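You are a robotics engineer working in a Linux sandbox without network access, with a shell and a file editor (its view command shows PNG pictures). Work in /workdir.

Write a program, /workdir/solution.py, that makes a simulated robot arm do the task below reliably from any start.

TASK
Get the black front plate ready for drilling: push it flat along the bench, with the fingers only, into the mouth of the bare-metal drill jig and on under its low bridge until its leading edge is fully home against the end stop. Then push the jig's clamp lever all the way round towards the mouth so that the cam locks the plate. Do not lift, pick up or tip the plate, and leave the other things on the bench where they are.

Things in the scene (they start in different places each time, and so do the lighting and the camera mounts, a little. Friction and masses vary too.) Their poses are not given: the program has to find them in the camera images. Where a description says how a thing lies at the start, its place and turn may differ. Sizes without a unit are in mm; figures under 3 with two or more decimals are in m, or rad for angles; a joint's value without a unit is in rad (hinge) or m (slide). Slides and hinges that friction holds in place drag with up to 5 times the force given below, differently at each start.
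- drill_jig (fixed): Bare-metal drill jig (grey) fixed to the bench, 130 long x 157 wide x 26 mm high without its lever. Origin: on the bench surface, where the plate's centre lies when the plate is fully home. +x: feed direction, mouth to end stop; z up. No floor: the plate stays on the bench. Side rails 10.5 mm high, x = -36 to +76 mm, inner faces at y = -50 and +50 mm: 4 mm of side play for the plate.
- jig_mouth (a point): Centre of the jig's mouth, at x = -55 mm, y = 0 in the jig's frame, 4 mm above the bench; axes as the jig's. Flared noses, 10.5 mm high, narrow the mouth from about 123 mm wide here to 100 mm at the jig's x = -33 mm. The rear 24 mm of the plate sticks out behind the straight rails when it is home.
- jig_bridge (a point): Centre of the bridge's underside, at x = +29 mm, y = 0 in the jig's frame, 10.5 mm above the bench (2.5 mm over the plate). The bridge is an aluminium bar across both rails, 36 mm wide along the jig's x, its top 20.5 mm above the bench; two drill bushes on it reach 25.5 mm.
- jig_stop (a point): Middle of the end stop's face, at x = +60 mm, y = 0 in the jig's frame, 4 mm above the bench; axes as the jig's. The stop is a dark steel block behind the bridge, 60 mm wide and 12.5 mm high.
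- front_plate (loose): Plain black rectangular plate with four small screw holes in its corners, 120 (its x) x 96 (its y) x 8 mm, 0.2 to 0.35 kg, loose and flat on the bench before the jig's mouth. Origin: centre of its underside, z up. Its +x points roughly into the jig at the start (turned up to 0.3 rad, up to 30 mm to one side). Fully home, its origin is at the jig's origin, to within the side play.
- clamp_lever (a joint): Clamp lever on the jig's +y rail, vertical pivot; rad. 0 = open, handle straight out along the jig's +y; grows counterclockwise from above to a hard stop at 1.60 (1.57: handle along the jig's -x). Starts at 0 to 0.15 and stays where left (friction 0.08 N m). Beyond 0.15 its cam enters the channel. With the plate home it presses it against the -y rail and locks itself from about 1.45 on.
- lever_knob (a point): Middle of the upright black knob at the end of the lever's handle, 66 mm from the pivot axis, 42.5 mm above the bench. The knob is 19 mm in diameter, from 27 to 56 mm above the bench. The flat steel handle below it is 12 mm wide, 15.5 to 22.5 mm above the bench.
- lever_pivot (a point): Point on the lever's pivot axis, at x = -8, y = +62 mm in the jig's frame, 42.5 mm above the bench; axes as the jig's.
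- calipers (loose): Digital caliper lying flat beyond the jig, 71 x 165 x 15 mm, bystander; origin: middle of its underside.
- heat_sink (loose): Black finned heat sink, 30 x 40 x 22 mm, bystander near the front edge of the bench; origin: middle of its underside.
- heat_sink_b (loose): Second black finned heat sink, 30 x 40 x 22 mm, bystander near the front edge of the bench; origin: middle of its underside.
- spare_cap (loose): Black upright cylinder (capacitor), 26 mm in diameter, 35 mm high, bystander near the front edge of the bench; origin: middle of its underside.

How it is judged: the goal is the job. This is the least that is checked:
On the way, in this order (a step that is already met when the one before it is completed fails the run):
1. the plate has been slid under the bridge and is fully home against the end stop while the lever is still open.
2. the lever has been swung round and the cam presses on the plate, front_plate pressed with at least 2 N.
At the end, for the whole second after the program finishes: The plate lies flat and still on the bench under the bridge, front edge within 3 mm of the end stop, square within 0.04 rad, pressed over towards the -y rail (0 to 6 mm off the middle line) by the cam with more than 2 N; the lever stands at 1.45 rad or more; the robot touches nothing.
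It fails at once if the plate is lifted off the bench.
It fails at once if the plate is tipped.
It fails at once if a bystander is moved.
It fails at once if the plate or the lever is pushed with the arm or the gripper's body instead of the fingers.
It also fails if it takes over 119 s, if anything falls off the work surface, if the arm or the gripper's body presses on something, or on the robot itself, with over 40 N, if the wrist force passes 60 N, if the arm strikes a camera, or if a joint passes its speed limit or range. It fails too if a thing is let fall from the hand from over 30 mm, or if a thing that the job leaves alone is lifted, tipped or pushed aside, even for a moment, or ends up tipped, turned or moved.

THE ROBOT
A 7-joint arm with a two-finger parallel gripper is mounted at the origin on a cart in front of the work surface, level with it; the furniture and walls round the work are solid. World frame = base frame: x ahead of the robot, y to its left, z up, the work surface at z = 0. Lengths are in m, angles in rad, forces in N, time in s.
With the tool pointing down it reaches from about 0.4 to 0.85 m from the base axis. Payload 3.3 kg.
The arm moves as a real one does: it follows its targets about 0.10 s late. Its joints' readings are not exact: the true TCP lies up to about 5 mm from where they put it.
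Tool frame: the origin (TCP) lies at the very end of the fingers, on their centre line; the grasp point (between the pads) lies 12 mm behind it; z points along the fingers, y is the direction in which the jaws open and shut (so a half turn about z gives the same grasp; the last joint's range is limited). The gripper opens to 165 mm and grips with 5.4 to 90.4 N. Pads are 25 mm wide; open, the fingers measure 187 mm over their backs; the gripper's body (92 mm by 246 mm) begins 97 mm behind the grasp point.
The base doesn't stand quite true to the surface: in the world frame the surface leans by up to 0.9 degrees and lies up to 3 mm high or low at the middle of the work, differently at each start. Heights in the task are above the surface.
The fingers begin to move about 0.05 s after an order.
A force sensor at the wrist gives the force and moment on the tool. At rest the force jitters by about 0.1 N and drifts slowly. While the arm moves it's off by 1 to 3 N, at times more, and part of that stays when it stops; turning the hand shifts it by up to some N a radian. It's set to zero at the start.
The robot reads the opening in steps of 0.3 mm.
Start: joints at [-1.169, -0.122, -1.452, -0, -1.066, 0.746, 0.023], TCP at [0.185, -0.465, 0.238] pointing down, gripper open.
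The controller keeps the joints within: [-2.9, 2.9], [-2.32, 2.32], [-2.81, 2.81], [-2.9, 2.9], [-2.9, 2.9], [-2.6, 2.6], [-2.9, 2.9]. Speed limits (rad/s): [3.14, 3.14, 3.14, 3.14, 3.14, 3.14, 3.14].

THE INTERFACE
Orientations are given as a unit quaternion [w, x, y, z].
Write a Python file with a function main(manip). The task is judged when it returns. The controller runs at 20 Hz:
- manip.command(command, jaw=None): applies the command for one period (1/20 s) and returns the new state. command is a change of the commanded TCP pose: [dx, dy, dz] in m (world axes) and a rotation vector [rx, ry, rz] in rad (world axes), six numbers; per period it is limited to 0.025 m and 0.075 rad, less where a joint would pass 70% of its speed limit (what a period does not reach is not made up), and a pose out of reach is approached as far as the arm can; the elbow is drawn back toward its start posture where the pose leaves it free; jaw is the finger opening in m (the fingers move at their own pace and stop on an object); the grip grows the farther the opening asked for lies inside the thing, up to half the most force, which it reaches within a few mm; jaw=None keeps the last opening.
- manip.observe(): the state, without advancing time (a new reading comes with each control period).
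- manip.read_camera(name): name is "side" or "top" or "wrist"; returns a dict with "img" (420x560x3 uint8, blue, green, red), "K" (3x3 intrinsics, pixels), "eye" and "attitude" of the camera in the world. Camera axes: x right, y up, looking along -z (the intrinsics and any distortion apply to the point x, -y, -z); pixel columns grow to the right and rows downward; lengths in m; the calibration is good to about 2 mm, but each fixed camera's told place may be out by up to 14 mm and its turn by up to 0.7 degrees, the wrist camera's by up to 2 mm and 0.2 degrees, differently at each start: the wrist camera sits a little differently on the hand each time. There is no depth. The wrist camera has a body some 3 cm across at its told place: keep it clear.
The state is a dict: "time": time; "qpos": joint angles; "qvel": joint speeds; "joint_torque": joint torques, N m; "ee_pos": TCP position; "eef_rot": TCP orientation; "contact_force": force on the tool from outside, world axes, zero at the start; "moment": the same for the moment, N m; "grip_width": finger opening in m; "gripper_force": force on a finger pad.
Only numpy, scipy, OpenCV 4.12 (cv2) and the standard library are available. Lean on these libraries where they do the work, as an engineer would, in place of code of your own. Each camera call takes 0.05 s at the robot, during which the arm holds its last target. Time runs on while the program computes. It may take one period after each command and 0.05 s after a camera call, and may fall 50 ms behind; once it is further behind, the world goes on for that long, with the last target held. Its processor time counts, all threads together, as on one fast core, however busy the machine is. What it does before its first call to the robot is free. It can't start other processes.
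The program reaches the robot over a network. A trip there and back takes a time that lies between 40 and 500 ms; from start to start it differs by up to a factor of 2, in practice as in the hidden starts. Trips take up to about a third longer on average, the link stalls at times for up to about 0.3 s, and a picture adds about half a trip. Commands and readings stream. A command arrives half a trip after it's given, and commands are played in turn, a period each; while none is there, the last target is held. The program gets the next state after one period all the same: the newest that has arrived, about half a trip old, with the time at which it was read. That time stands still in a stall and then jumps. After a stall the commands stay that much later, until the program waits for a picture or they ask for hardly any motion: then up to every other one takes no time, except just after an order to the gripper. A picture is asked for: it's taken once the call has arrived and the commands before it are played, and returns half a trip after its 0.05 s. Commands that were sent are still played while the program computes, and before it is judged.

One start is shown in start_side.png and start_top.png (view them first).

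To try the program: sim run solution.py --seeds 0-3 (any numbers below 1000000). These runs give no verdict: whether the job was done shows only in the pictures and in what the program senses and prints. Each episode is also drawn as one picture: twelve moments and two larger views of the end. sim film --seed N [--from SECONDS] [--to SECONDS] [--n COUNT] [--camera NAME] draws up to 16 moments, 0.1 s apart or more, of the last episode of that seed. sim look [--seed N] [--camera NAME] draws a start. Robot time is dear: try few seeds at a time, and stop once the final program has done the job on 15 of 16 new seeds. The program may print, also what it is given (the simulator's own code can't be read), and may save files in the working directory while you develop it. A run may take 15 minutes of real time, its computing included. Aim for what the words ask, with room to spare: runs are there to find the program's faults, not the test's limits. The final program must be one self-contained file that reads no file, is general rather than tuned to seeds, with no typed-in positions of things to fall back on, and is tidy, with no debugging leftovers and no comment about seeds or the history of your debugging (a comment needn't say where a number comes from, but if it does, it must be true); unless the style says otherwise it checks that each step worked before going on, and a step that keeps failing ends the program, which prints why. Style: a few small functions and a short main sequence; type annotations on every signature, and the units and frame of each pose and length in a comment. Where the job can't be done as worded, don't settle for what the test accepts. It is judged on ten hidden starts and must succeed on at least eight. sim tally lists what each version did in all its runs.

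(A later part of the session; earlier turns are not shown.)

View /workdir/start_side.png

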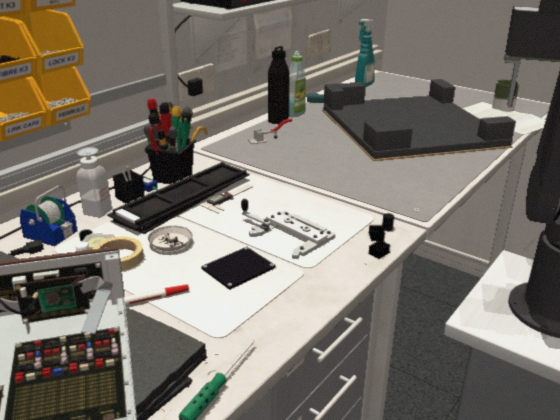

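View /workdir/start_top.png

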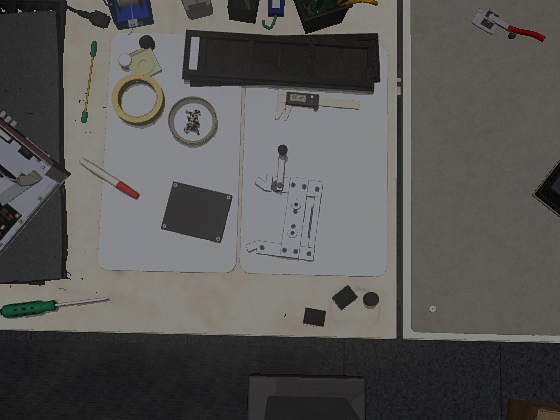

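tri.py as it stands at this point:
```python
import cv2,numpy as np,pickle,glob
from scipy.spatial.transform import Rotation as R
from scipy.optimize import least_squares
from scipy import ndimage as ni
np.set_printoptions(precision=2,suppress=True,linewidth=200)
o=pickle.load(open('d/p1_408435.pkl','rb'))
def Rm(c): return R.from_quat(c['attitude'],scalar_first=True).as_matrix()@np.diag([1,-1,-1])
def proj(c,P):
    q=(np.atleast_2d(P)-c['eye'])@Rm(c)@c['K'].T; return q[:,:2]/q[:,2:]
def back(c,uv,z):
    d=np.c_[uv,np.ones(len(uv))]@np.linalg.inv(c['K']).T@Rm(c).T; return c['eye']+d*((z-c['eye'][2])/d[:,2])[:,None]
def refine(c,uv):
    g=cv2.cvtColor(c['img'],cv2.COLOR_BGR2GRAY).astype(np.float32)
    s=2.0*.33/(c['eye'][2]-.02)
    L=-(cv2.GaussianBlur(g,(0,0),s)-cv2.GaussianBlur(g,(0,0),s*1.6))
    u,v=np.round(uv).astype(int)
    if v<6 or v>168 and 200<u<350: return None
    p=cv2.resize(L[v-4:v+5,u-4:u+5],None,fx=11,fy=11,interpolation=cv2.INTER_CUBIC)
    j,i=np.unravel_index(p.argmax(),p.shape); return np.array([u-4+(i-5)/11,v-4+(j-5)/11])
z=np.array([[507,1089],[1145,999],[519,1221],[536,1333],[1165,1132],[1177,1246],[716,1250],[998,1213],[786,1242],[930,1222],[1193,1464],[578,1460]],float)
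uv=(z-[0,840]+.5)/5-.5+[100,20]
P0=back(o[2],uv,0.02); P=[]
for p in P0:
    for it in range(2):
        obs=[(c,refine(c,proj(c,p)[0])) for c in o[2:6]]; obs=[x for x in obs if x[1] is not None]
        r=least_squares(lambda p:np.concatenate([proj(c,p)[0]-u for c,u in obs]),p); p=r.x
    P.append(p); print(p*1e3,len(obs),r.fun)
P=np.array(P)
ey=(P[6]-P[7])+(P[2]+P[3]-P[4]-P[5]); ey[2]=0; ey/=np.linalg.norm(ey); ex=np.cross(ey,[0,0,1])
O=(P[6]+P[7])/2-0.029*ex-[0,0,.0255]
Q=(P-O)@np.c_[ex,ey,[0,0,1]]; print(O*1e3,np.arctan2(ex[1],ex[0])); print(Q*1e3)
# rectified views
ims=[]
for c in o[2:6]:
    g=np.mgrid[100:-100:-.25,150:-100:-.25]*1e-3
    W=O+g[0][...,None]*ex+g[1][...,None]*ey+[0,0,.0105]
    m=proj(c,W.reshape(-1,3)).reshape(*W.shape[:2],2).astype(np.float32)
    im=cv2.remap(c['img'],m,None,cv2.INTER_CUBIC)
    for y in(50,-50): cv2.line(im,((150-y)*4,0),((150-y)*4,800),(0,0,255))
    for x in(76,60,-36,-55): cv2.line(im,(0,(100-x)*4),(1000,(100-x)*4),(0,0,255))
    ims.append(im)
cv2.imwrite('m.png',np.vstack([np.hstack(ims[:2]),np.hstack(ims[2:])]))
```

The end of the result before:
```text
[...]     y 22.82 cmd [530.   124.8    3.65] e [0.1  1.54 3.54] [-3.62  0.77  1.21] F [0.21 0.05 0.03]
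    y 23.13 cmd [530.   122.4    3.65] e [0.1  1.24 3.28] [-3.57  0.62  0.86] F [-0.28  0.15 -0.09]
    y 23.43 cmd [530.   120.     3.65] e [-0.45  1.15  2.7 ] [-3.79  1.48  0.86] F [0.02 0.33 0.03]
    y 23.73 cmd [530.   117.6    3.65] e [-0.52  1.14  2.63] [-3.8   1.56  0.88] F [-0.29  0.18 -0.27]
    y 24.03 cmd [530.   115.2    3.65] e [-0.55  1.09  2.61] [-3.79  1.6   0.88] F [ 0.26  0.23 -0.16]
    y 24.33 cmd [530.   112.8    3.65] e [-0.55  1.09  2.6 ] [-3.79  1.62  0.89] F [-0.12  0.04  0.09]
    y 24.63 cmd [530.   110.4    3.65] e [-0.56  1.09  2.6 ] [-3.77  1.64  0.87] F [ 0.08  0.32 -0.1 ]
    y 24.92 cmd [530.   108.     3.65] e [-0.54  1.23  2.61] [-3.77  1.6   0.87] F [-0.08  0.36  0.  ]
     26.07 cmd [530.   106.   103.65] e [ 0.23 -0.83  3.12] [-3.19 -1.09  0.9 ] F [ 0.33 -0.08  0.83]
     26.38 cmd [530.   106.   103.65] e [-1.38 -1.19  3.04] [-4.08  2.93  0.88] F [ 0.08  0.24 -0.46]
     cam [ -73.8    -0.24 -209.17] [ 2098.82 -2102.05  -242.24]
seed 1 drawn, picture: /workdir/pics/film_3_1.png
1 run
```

```bash
cd /workdir; mkdir -p looks; for s in $(seq 10 49); do f=$(sim look --seed $s --camera top | awk '{print $2}'); mv $f looks/$s.png; done
cat > vis.py <<'E'
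from __future__ import annotations
import cv2
import numpy as np
from scipy.ndimage import maximum_filter
from scipy.optimize import least_squares
from scipy.spatial import KDTree
from scipy.spatial.transform import Rotation
Array=np.ndarray
JIG_SPOTS = 1e-3 * np.array([
    [40, 66, 25], [18, 66, 25], [40, -62.5, 25], [18, -62.5, 25],
    [29, 28, 25.5], [29, -28, 25.5], [29, 14, 23.5], [29, -14, 23.5],
    [66, 66, 14.5], [66, -62.5, 14.5], [-26, -62.5, 14.5]])
PLATE_SPOTS = 1e-3 * np.array([[54, 42, 8], [54, -42, 8], [-54, -42, 8], [-54, 42, 8]])
def place(pose, local):
    return pose[:3] + Rotation.from_euler("z", pose[3]).apply(local)
def optical_axes(shot):
    return Rotation.from_quat(shot["attitude"], scalar_first=True).as_matrix() @ np.diag([1., -1, -1])
def project(shot, points):
    rays = (points - shot["eye"]) @ optical_axes(shot) @ shot["K"].T
    return rays[:, :2] / rays[:, 2:]
def unproject(shot, pixels, z):
    rays = np.c_[pixels, np.ones(len(pixels))] @ np.linalg.inv(shot["K"]).T @ optical_axes(shot).T
    return shot["eye"] + rays * (z - shot["eye"][2]) / rays[:, 2:]
def find_spots(shot, radius, sign, thr):
    sigma = radius * shot["K"][0, 0] / shot["eye"][2] / np.sqrt(2)
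    grey = np.log(cv2.cvtColor(shot["img"], cv2.COLOR_BGR2GRAY).astype(np.float32) + 10)
    r = sign * (cv2.GaussianBlur(grey, (0, 0), .8*sigma) - cv2.GaussianBlur(grey, (0, 0), 1.3 * sigma))
    peaks = (r == maximum_filter(r, 2*int(sigma)+3)) & (r > thr)
    v, u = np.nonzero(peaks[1:-1, 1:-1]); v+=1; u+=1
    du = (r[v, u + 1] - r[v, u - 1]) / (2 * (2 * r[v, u] - r[v, u + 1] - r[v, u - 1]) + 1e-9)
    dv = (r[v + 1, u] - r[v - 1, u]) / (2 * (2 * r[v, u] - r[v + 1, u] - r[v - 1, u]) + 1e-9)
    return np.c_[u + du, v + dv], r[v,u]
E
cat > t1.py <<'E'
from vis import *
import pickle
o=pickle.load(open('d/p1_408435.pkl','rb'))
ims=[]
S=[dict(o[0],img=cv2.imread(f)) for f in ('start_top.png','looks/10.png','looks/11.png')]+[o[2],o[3],o[7]]
for c in S:
    im=cv2.resize(c['img'],None,fx=3,fy=3,interpolation=cv2.INTER_CUBIC)
    for rad,sg,col in((.004,-1,(0,0,255)),(.0045,1,(0,255,0))):
        p,r=find_spots(c,rad,sg,.04); print(len(p))
        for q,k in zip(p,r):
            cv2.circle(im,tuple((q*3+1).round().astype(int)),2,col,-1); cv2.putText(im,'%d'%(k*100),tuple((q*3+5).round().astype(int)),0,.4,col)
    ims.append(im[350:900,400:1150] if c['eye'][2]>1 else im[:550,400:1150])
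cv2.imwrite('m.png',np.vstack([np.hstack(ims[i:i+2]) for i in (0,2,4)]))
I=[cv2.imread(f'looks/{s}.png')[70:340,70:400] for s in range(10,40)]
cv2.imwrite('m2.png',np.vstack([np.hstack(I[i:i+6]) for i in range(0,30,6)]))
E
python3 t1.py
```

View /workdir/m.png

View /workdir/m2.png

```text
1102
906
1122
951
1424
1245
312
308
193
176
163
130
```

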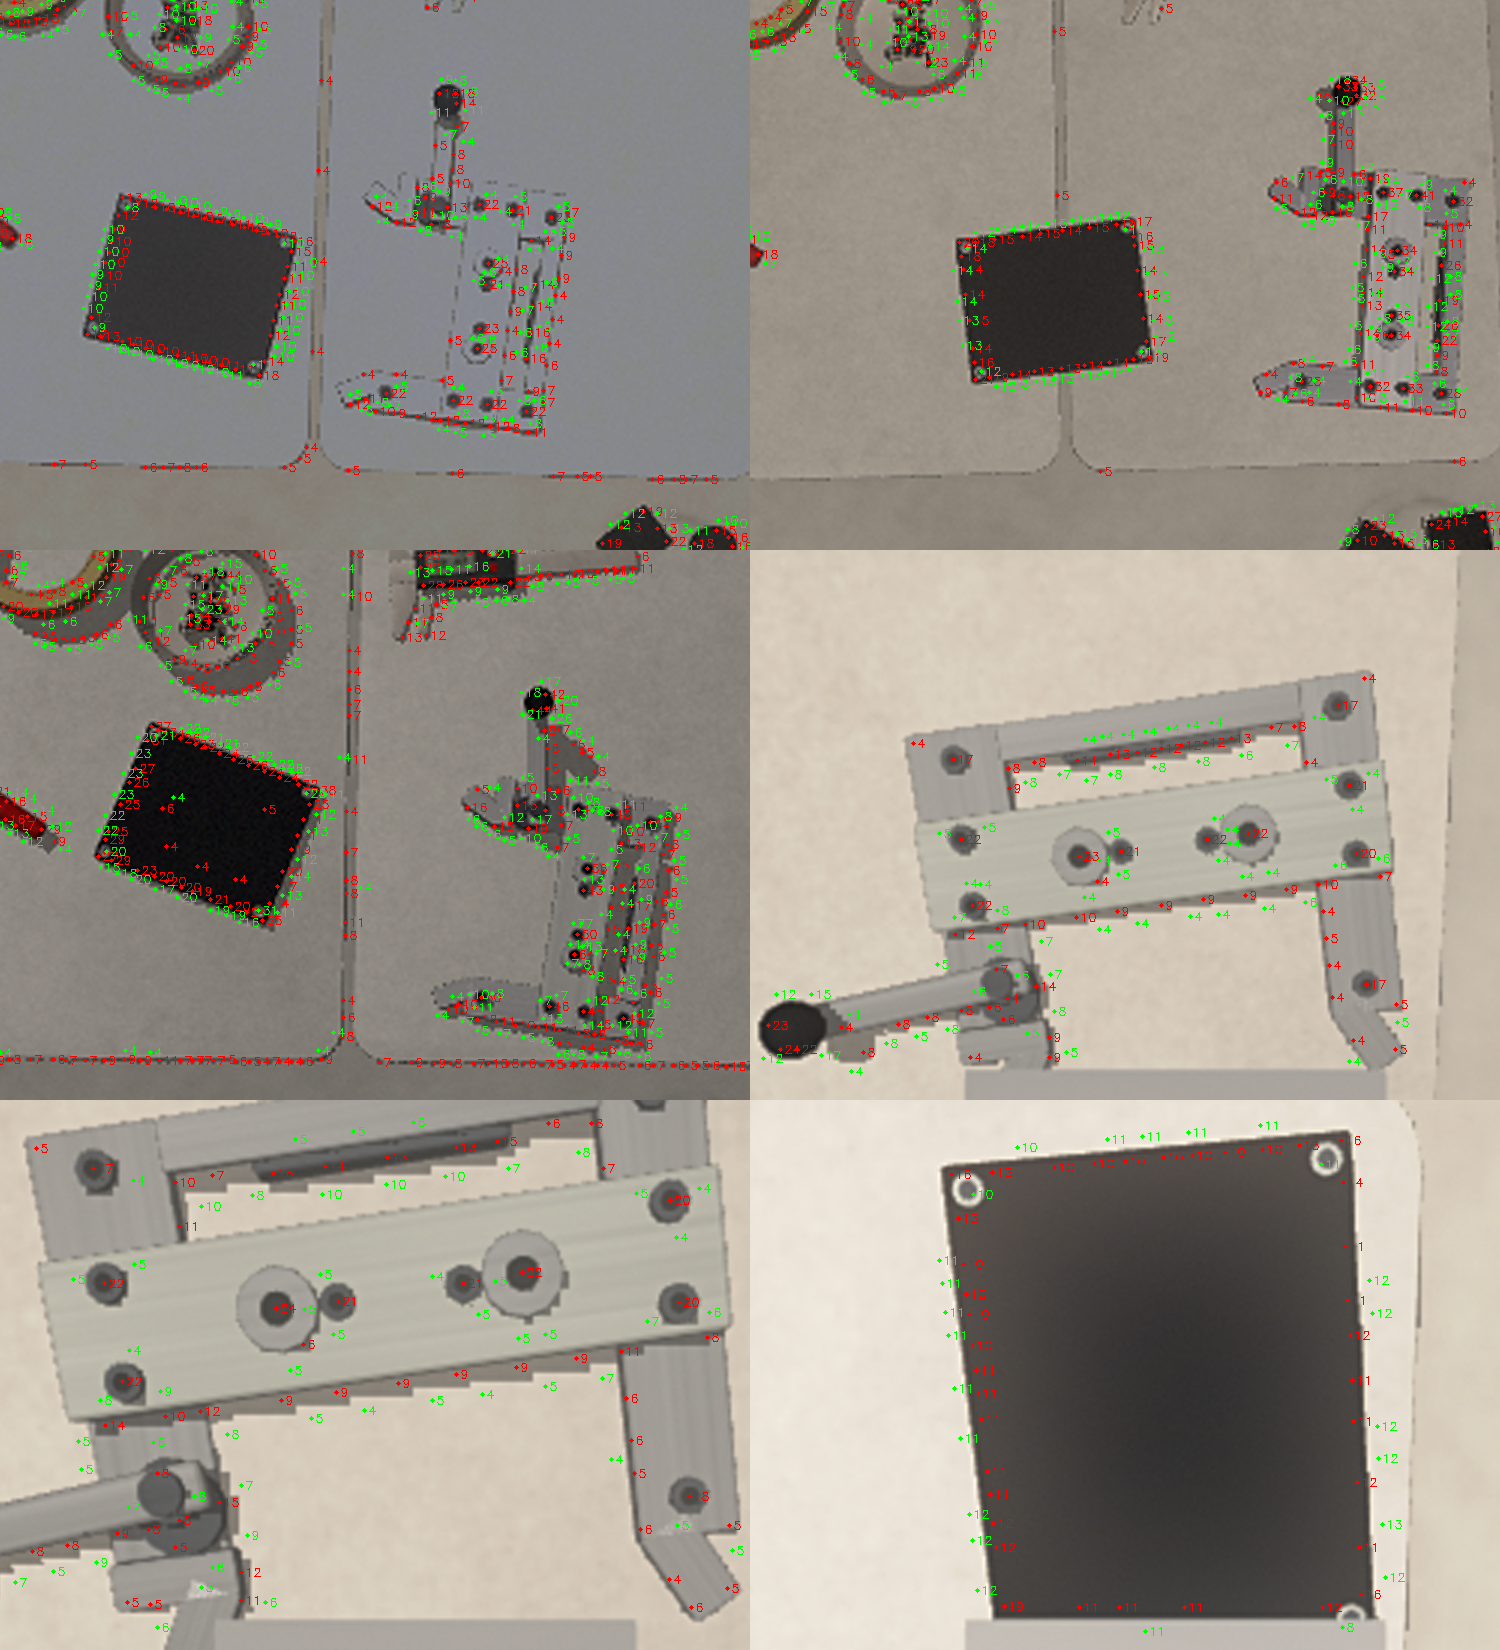

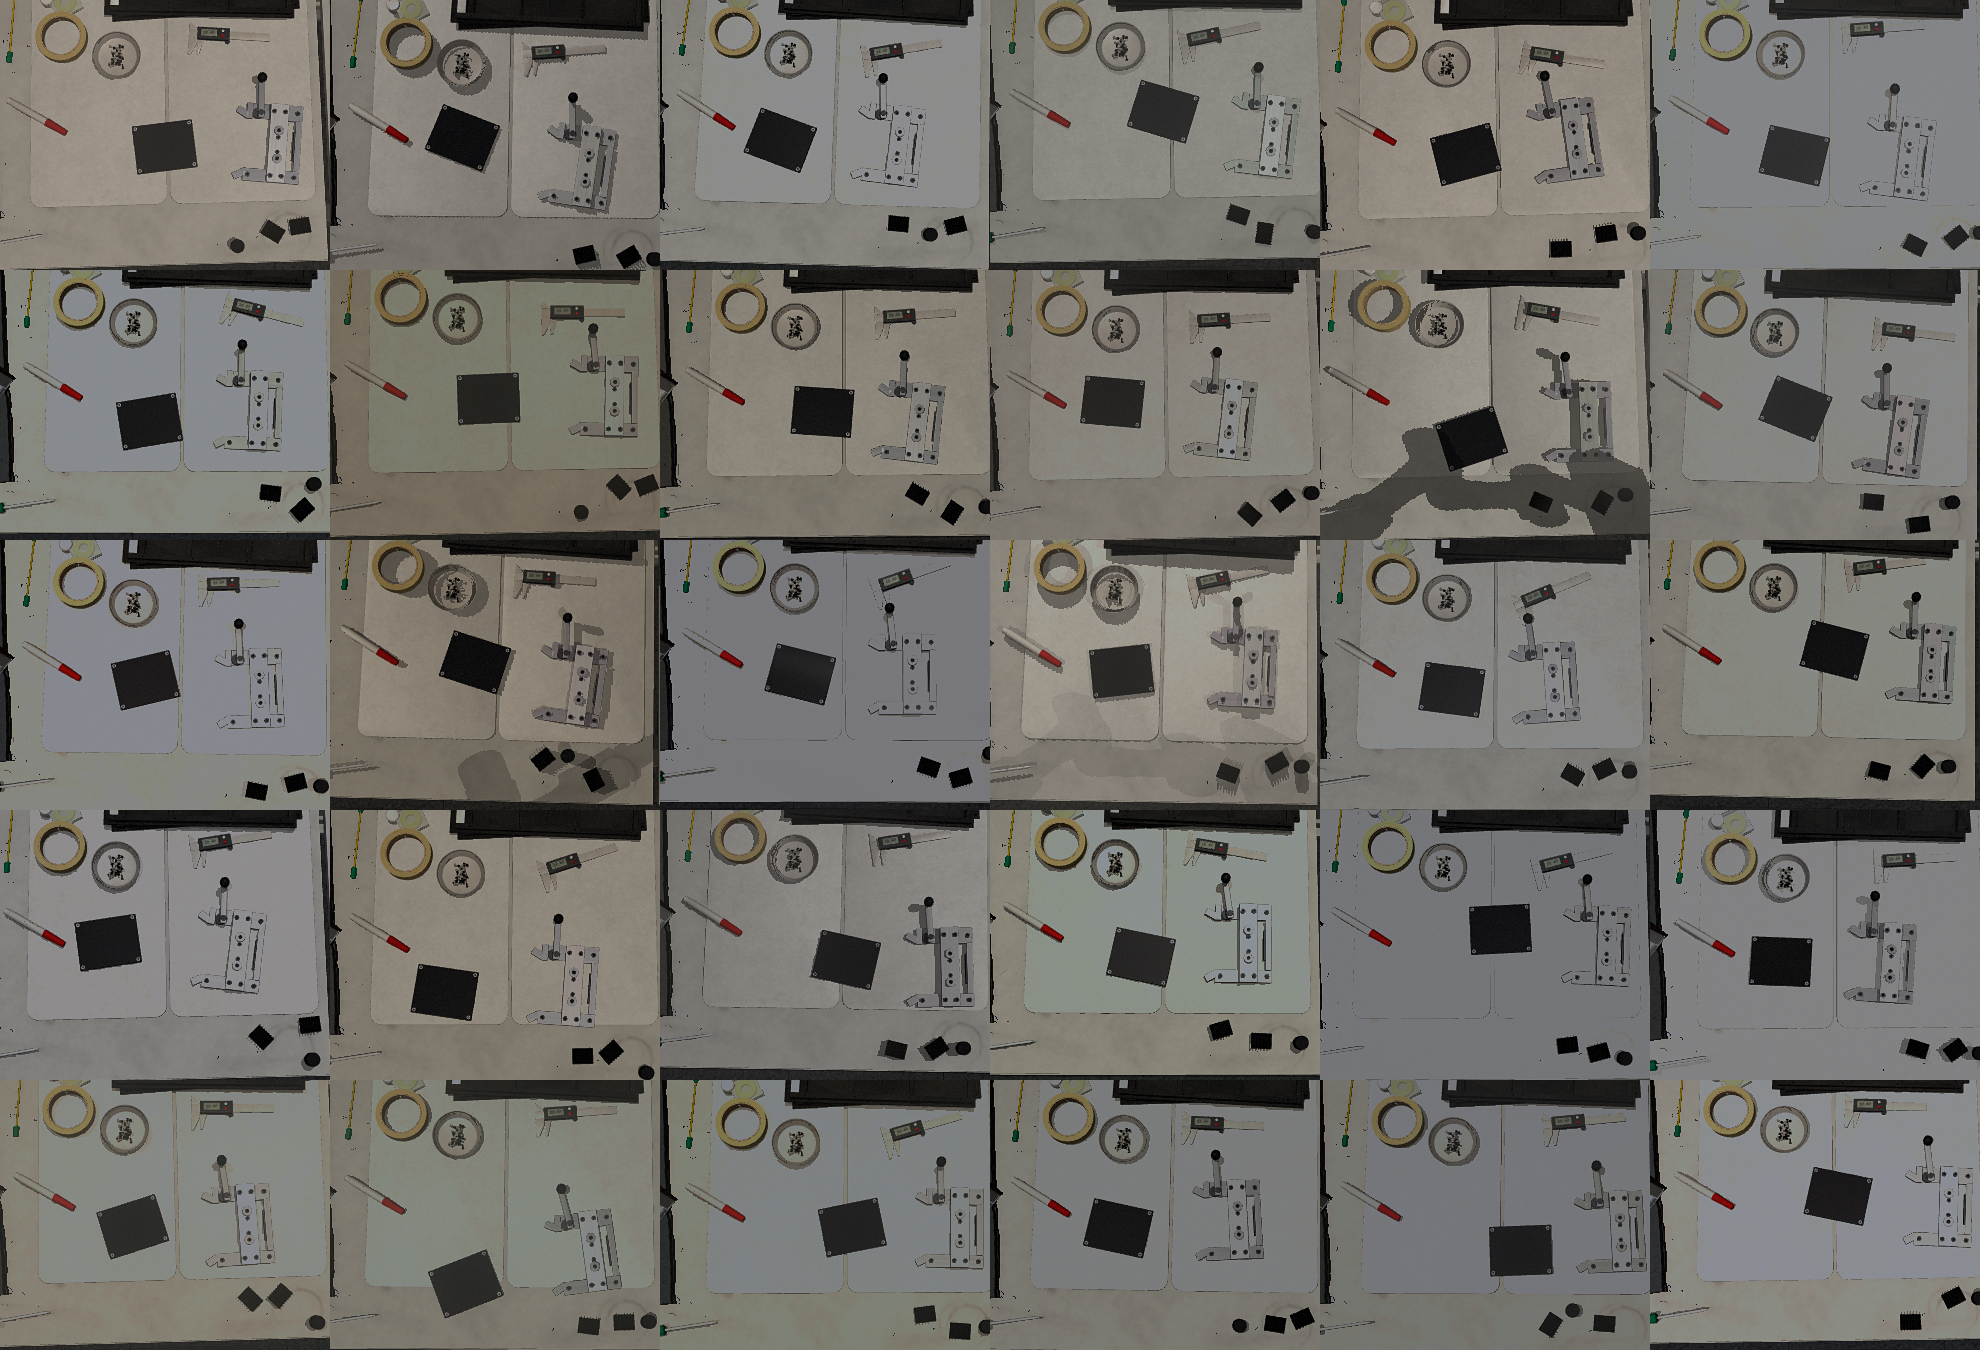

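```bash
cd /workdir; cat > solution.py <<'E'
"""Push the front plate home in the drill jig and lock it with the clamp lever.

Lengths are in m, angles in rad, forces in N. A pose is the array [x, y, z, heading], the
heading being a turn about the vertical. The hand always points down; its pose is that of the
TCP, headed towards the wrist camera, so that the jaws open across the heading.
"""
from typing import Any

import cv2
import numpy as np
from scipy.ndimage import gaussian_filter1d, map_coordinates, maximum_filter
from scipy.optimize import least_squares
from scipy.spatial import KDTree
from scipy.spatial.transform import Rotation

Array = np.ndarray
Shot = dict[str, Any]  # what manip.read_camera returns

# Centres of the jig's dark screw sockets and bush bores, m, jig frame.
JIG_SPOTS = 1e-3 * np.array([
    [40, 66, 25], [18, -62.5, 25], [18, 66, 25], [40, -62.5, 25],
    [29, 28, 25.5], [29, -28, 25.5], [29, 14, 23.5], [29, -14, 23.5],
    [66, 66, 14.5], [66, -62.5, 14.5], [-26, -62.5, 14.5]])
PLATE_HALF = np.array([0.060, 0.048])  # half length and half width, m, plate frame
PLATE_TOP = 0.008                      # m above the bench


class StepFailed(Exception):
    """A step of the job did not work; the message says why."""


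def compose(frame: Array, local: Array | list[float]) -> Array:
    """World pose(s) of pose(s) given in `frame`, itself a world pose (m, rad)."""
    local = np.asarray(local, float)
    out = frame + local
    out[..., :3] = frame[:3] + Rotation.from_euler("z", frame[3]).apply(local[..., :3])
    return out


def place(frame: Array, points: Array) -> Array:
    """World positions of points given in `frame`, a world pose (m, rad)."""
    return frame[:3] + Rotation.from_euler("z", frame[3]).apply(points)


def relative(frame: Array, pose: Array) -> Array:
    """The world pose `pose` expressed in `frame`, also a world pose (m, rad)."""
    turn = (pose[3] - frame[3] + np.pi) % (2 * np.pi) - np.pi
    return np.append(Rotation.from_euler("z", -frame[3]).apply(pose[:3] - frame[:3]), turn)


def camera_matrix(shot: Shot) -> Array:
    """3x3 matrix from a world ray (m, from the camera's eye) to homogeneous pixels."""
    attitude = Rotation.from_quat(shot["attitude"], scalar_first=True).as_matrix()
    return shot["K"] @ np.diag([1.0, -1.0, -1.0]) @ attitude.T


def project(shot: Shot, points: Array) -> Array:
    """Pixels (column, row) of world points (m)."""
    rays = (points - shot["eye"]) @ camera_matrix(shot).T
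    return rays[..., :2] / rays[..., 2:]


def unproject(shot: Shot, pixels: Array, z: float) -> Array:
    """World points (m) seen at `pixels` on the level plane at world height `z` (m)."""
    rays = np.c_[pixels, np.ones(len(pixels))] @ np.linalg.inv(camera_matrix(shot)).T
    return shot["eye"] + rays * (z - shot["eye"][2]) / rays[:, 2:]


def log_grey(shot: Shot) -> Array:
    """Log brightness, in which a contrast hardly depends on the lighting."""
    return np.log(cv2.cvtColor(shot["img"], cv2.COLOR_BGR2GRAY).astype(np.float32) + 10)


def dark_spots(shot: Shot) -> Array:
    """Pixels (column, row) of the dark spots the size of a screw head on the bench."""
    sigma = 0.0028 * shot["K"][0, 0] / shot["eye"][2]
    grey = log_grey(shot)
    dog = cv2.GaussianBlur(grey, (0, 0), 1.3 * sigma) - cv2.GaussianBlur(grey, (0, 0), 0.8 * sigma)
    peaks = (dog == maximum_filter(dog, 5)) & (dog > 0.1)
    v, u = np.argwhere(peaks[1:-1, 1:-1]).T + 1
    before, after = np.c_[dog[v, u - 1], dog[v - 1, u]], np.c_[dog[v, u + 1], dog[v + 1, u]]
    return np.c_[u, v] + (after - before) / (2 * (2 * dog[v, u, None] - before - after) + 1e-9)


def find_jig(shot: Shot, near: Array, reach: float) -> Array:
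    """World pose of the jig, from its spots within `reach` (m) of the world pose `near`."""
    pixels = dark_spots(shot)
    spots = unproject(shot, pixels, JIG_SPOTS[0, 2]) @ [1, 1j, 0]  # x + iy, m, world
    keep = np.abs(spots - complex(*near[:2])) < reach
    pixels, spots = pixels[keep], spots[keep]
    model = JIG_SPOTS @ [1, 1j, 0]
    diagonal = model[1] - model[0]
    first, second = np.nonzero(np.abs(np.abs(spots - spots[:, None]) - abs(diagonal)) < 0.005)
    if not len(first):
        raise StepFailed("the jig is not in view")
    heading = np.angle((spots[second] - spots[first]) / diagonal)
    trials = (spots[second] + spots[first])[:, None] / 2 \
        + np.exp(1j * heading)[:, None] * (model - model[:2].mean())
    gaps, index = KDTree(np.c_[spots.real, spots.imag]).query(np.dstack([trials.real, trials.imag]))
    best = np.minimum(gaps, 0.005).sum(axis=1).argmin()
    seen = gaps[best] < 0.005
    origin = trials[best, 0] - np.exp(1j * heading[best]) * model[0]
    if seen.sum() < 8:
        raise StepFailed(f"only {seen.sum()} of the jig's {len(model)} spots were found")
    fit = least_squares(
        lambda pose: (project(shot, place(pose, JIG_SPOTS[seen])) - pixels[index[best, seen]]).ravel(),
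        [origin.real, origin.imag, 0.0, heading[best]], loss="soft_l1", f_scale=0.5)
    return fit.x


def spot_plate(shot: Shot) -> Array:
    """Rough world pose of the plate, either end ahead: the dark rectangle of its size."""
    grey = cv2.GaussianBlur(cv2.cvtColor(shot["img"], cv2.COLOR_BGR2GRAY), (3, 3), 0)
    least_area = 2 * PLATE_HALF.prod() * (shot["K"][0, 0] / shot["eye"][2]) ** 2
    best, best_misfit = None, 0.2
    for level in range(15, 140, 8):
        for contour in cv2.findContours(np.uint8(grey < level), cv2.RETR_LIST, cv2.CHAIN_APPROX_SIMPLE)[0]:
            if not least_area < cv2.contourArea(contour) < 3 * least_area:
                continue
            outline = np.float32(unproject(shot, contour[:, 0], PLATE_TOP)[:, :2])
            centre, size, degrees = cv2.minAreaRect(outline)
            misfit = np.abs(np.sort(size)[::-1] / (2 * PLATE_HALF) - 1).sum() \
                + 1 - cv2.contourArea(outline) / np.prod(size)
            if misfit < best_misfit:
                heading = np.radians(degrees + 90 * (size[1] > size[0]))
                best, best_misfit = np.array([*centre, 0.0, heading]), misfit
    if best is None:
        raise StepFailed("the plate is not in view")
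    return best
E
cat > t2.py <<'E'
from solution import *
import pickle,time,glob
np.set_printoptions(precision=3,suppress=True,linewidth=200)
o=pickle.load(open('d/p1_408435.pkl','rb'))
ims=[]
for f in ['start_top.png']+sorted(glob.glob('looks/*')):
    c=dict(o[0],img=cv2.imread(f)); t=time.time()
    try:
        p=spot_plate(c); j=find_jig(c,p,.35)
    except StepFailed as e: print(f,e); continue
    r=relative(j,p); r[3]=(r[3]+np.pi/2)%np.pi-np.pi/2
    print(f,j,r,round(time.time()-t,3))
    im=cv2.resize(c['img'],None,fx=2,fy=2)
    def box(fr,x0,x1,y0,y1,col):
        P=place(fr*[1,1,0,1],np.array([[x0,y0,0],[x1,y0,0],[x1,y1,0],[x0,y1,0]]))
        cv2.polylines(im,[(project(c,P)*2).round().astype(np.int32)],True,col)
    p=compose(j,r)
    if abs(r[1])>.01:
        s=np.sign(r[1])
        for k in(1,-1): box(p,k*.032,k*.043,s*.054,s*.079,(0,255,255))
        p=compose(j,r*[1,0,1,1])
    for k in(1,-1): box(p,-.066,-.091,k*.032,k*.043,(0,255,0))
    ims.append(im[220:620,190:520])
ims=ims[1:]
cv2.imwrite('m.png',np.vstack([np.hstack(ims[i:i+8]) for i in range(0,len(ims)//8*8,8)]))
for c in o[2:6]: print(find_jig(c,np.array([.54,.04,0,0]),.15)*1000)
E
python3 t2.py
```

View /workdir/m.png

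```text
start_top.png [ 0.528  0.117 -0.024 -1.722] [-0.16  -0.012  0.024 -0.104] 0.118
looks/10.png [ 0.535  0.011 -0.043 -1.668] [-0.191 -0.025  0.043  0.203] 0.114
looks/11.png [ 0.49   0.055 -0.014 -1.74 ] [-0.217  0.021  0.014 -0.222] 0.114
looks/12.png [ 0.535  0.089 -0.047 -1.715] [-0.2   -0.02   0.047 -0.229] 0.105
looks/13.png [ 0.548  0.004 -0.011 -1.71 ] [-0.187  0.024  0.011 -0.171] 0.109
looks/14.png [ 0.536  0.057 -0.017 -1.455] [-0.185  0.     0.017  0.125] 0.117
looks/15.png [ 0.507  0.053 -0.01  -1.717] [-0.189 -0.021  0.01  -0.095] 0.071
looks/16.png [ 0.54   0.049 -0.041 -1.634] [-0.182 -0.031  0.041  0.213] 0.101
looks/17.png [ 0.564 -0.    -0.008 -1.607] [-0.215 -0.007  0.008  0.061] 0.106
looks/18.png [ 0.519  0.05  -0.043 -1.706] [-0.158 -0.001  0.043  0.04 ] 0.126
looks/19.png [ 0.527  0.085 -0.041 -1.701] [-0.202  0.007  0.041  0.02 ] 0.095
looks/20.png [ 0.515  0.03  -0.031 -1.56 ] [-0.2   -0.026  0.031  0.289] 0.093
looks/21.png [ 0.494  0.065 -0.043 -1.737] [-0.181  0.022  0.043 -0.232] 0.096
looks/22.png [ 0.523  0.047 -0.042 -1.556] [-0.193  0.022  0.042  0.198] 0.111
looks/23.png [ 0.534  0.065 -0.04  -1.731] [-0.18   0.015  0.04  -0.173] 0.104
looks/24.png [ 0.549  0.062 -0.015 -1.589] [-0.188  0.001  0.015 -0.247] 0.111
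looks/25.png [ 0.565  0.04  -0.042 -1.645] [-0.226 -0.021  0.042  0.167] 0.103
looks/26.png [ 0.535  0.098 -0.039 -1.521] [-0.169 -0.002  0.039 -0.202] 0.089
looks/27.png only 6 of the jig's 11 spots were found
looks/28.png [ 0.541  0.089 -0.022 -1.706] [-0.224 -0.013  0.022  0.265] 0.139
looks/29.png [ 0.471  0.081 -0.03  -1.661] [-0.217 -0.029  0.03  -0.071] 0.156
looks/30.png [ 0.505 -0.013 -0.041 -1.576] [-0.176  0.017  0.041 -0.237] 0.101
looks/31.png [ 0.553  0.049 -0.035 -1.599] [-0.18  -0.03   0.035 -0.199] 0.128
looks/32.png [ 0.549 -0.007 -0.035 -1.636] [-0.181  0.022  0.035  0.095] 0.115
looks/33.png [ 0.517  0.085 -0.031 -1.656] [-0.184 -0.011  0.031  0.021] 0.102
looks/34.png [ 0.527  0.071 -0.018 -1.516] [-0.194  0.014  0.018  0.236] 0.087
looks/35.png [ 0.474  0.043 -0.021 -1.459] [-0.221 -0.029  0.021  0.242] 0.081
looks/36.png [ 0.523 -0.031 -0.031 -1.609] [-0.182 -0.003  0.031  0.219] 0.112
looks/37.png [ 0.54   0.07  -0.035 -1.545] [-0.204 -0.007  0.035 -0.265] 0.116
looks/38.png [ 0.513 -0.03  -0.013 -1.548] [-0.165 -0.027  0.013 -0.006] 0.093
looks/39.png [ 0.565 -0.03  -0.028 -1.632] [-0.188  0.012  0.028 -0.161] 0.11
looks/40.png [ 0.525 -0.026 -0.013 -1.743] [-0.18   0.021  0.013 -0.1  ] 0.11
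looks/41.png [ 0.515  0.02  -0.028 -1.492] [-0.17  -0.01   0.028  0.056] 0.114
looks/42.png [ 0.485  0.045 -0.028 -1.555] [-0.221  0.024  0.028  0.162] 0.106
looks/43.png [ 0.527  0.031 -0.029 -1.466] [-0.187 -0.018  0.029 -0.148] 0.102
looks/44.png [ 0.491  0.047 -0.024 -1.437] [-0.216  0.018  0.024 -0.097] 0.092
looks/45.png [ 0.514  0.082 -0.027 -1.483] [-0.191  0.012  0.027  0.053] 0.117
looks/46.png [ 0.532  0.015 -0.018 -1.538] [-0.165 -0.025  0.018  0.167] 0.1
looks/47.png [ 0.564  0.053 -0.006 -1.679] [-0.161 -0.012  0.006  0.216] 0.104
looks/48.png [ 0.503 -0.019 -0.043 -1.503] [-0.183  0.017  0.043  0.012] 0.094
looks/49.png [ 0.546  0.029 -0.035 -1.578] [-0.182 -0.03   0.035  0.288] 0.081
[  537.773    46.346     1.412 -1434.553]
[  537.645    46.277     2.036 -1434.217]
[  537.568    46.646     2.091 -1434.201]
[  537.459    45.959     2.127 -1432.19 ]
```

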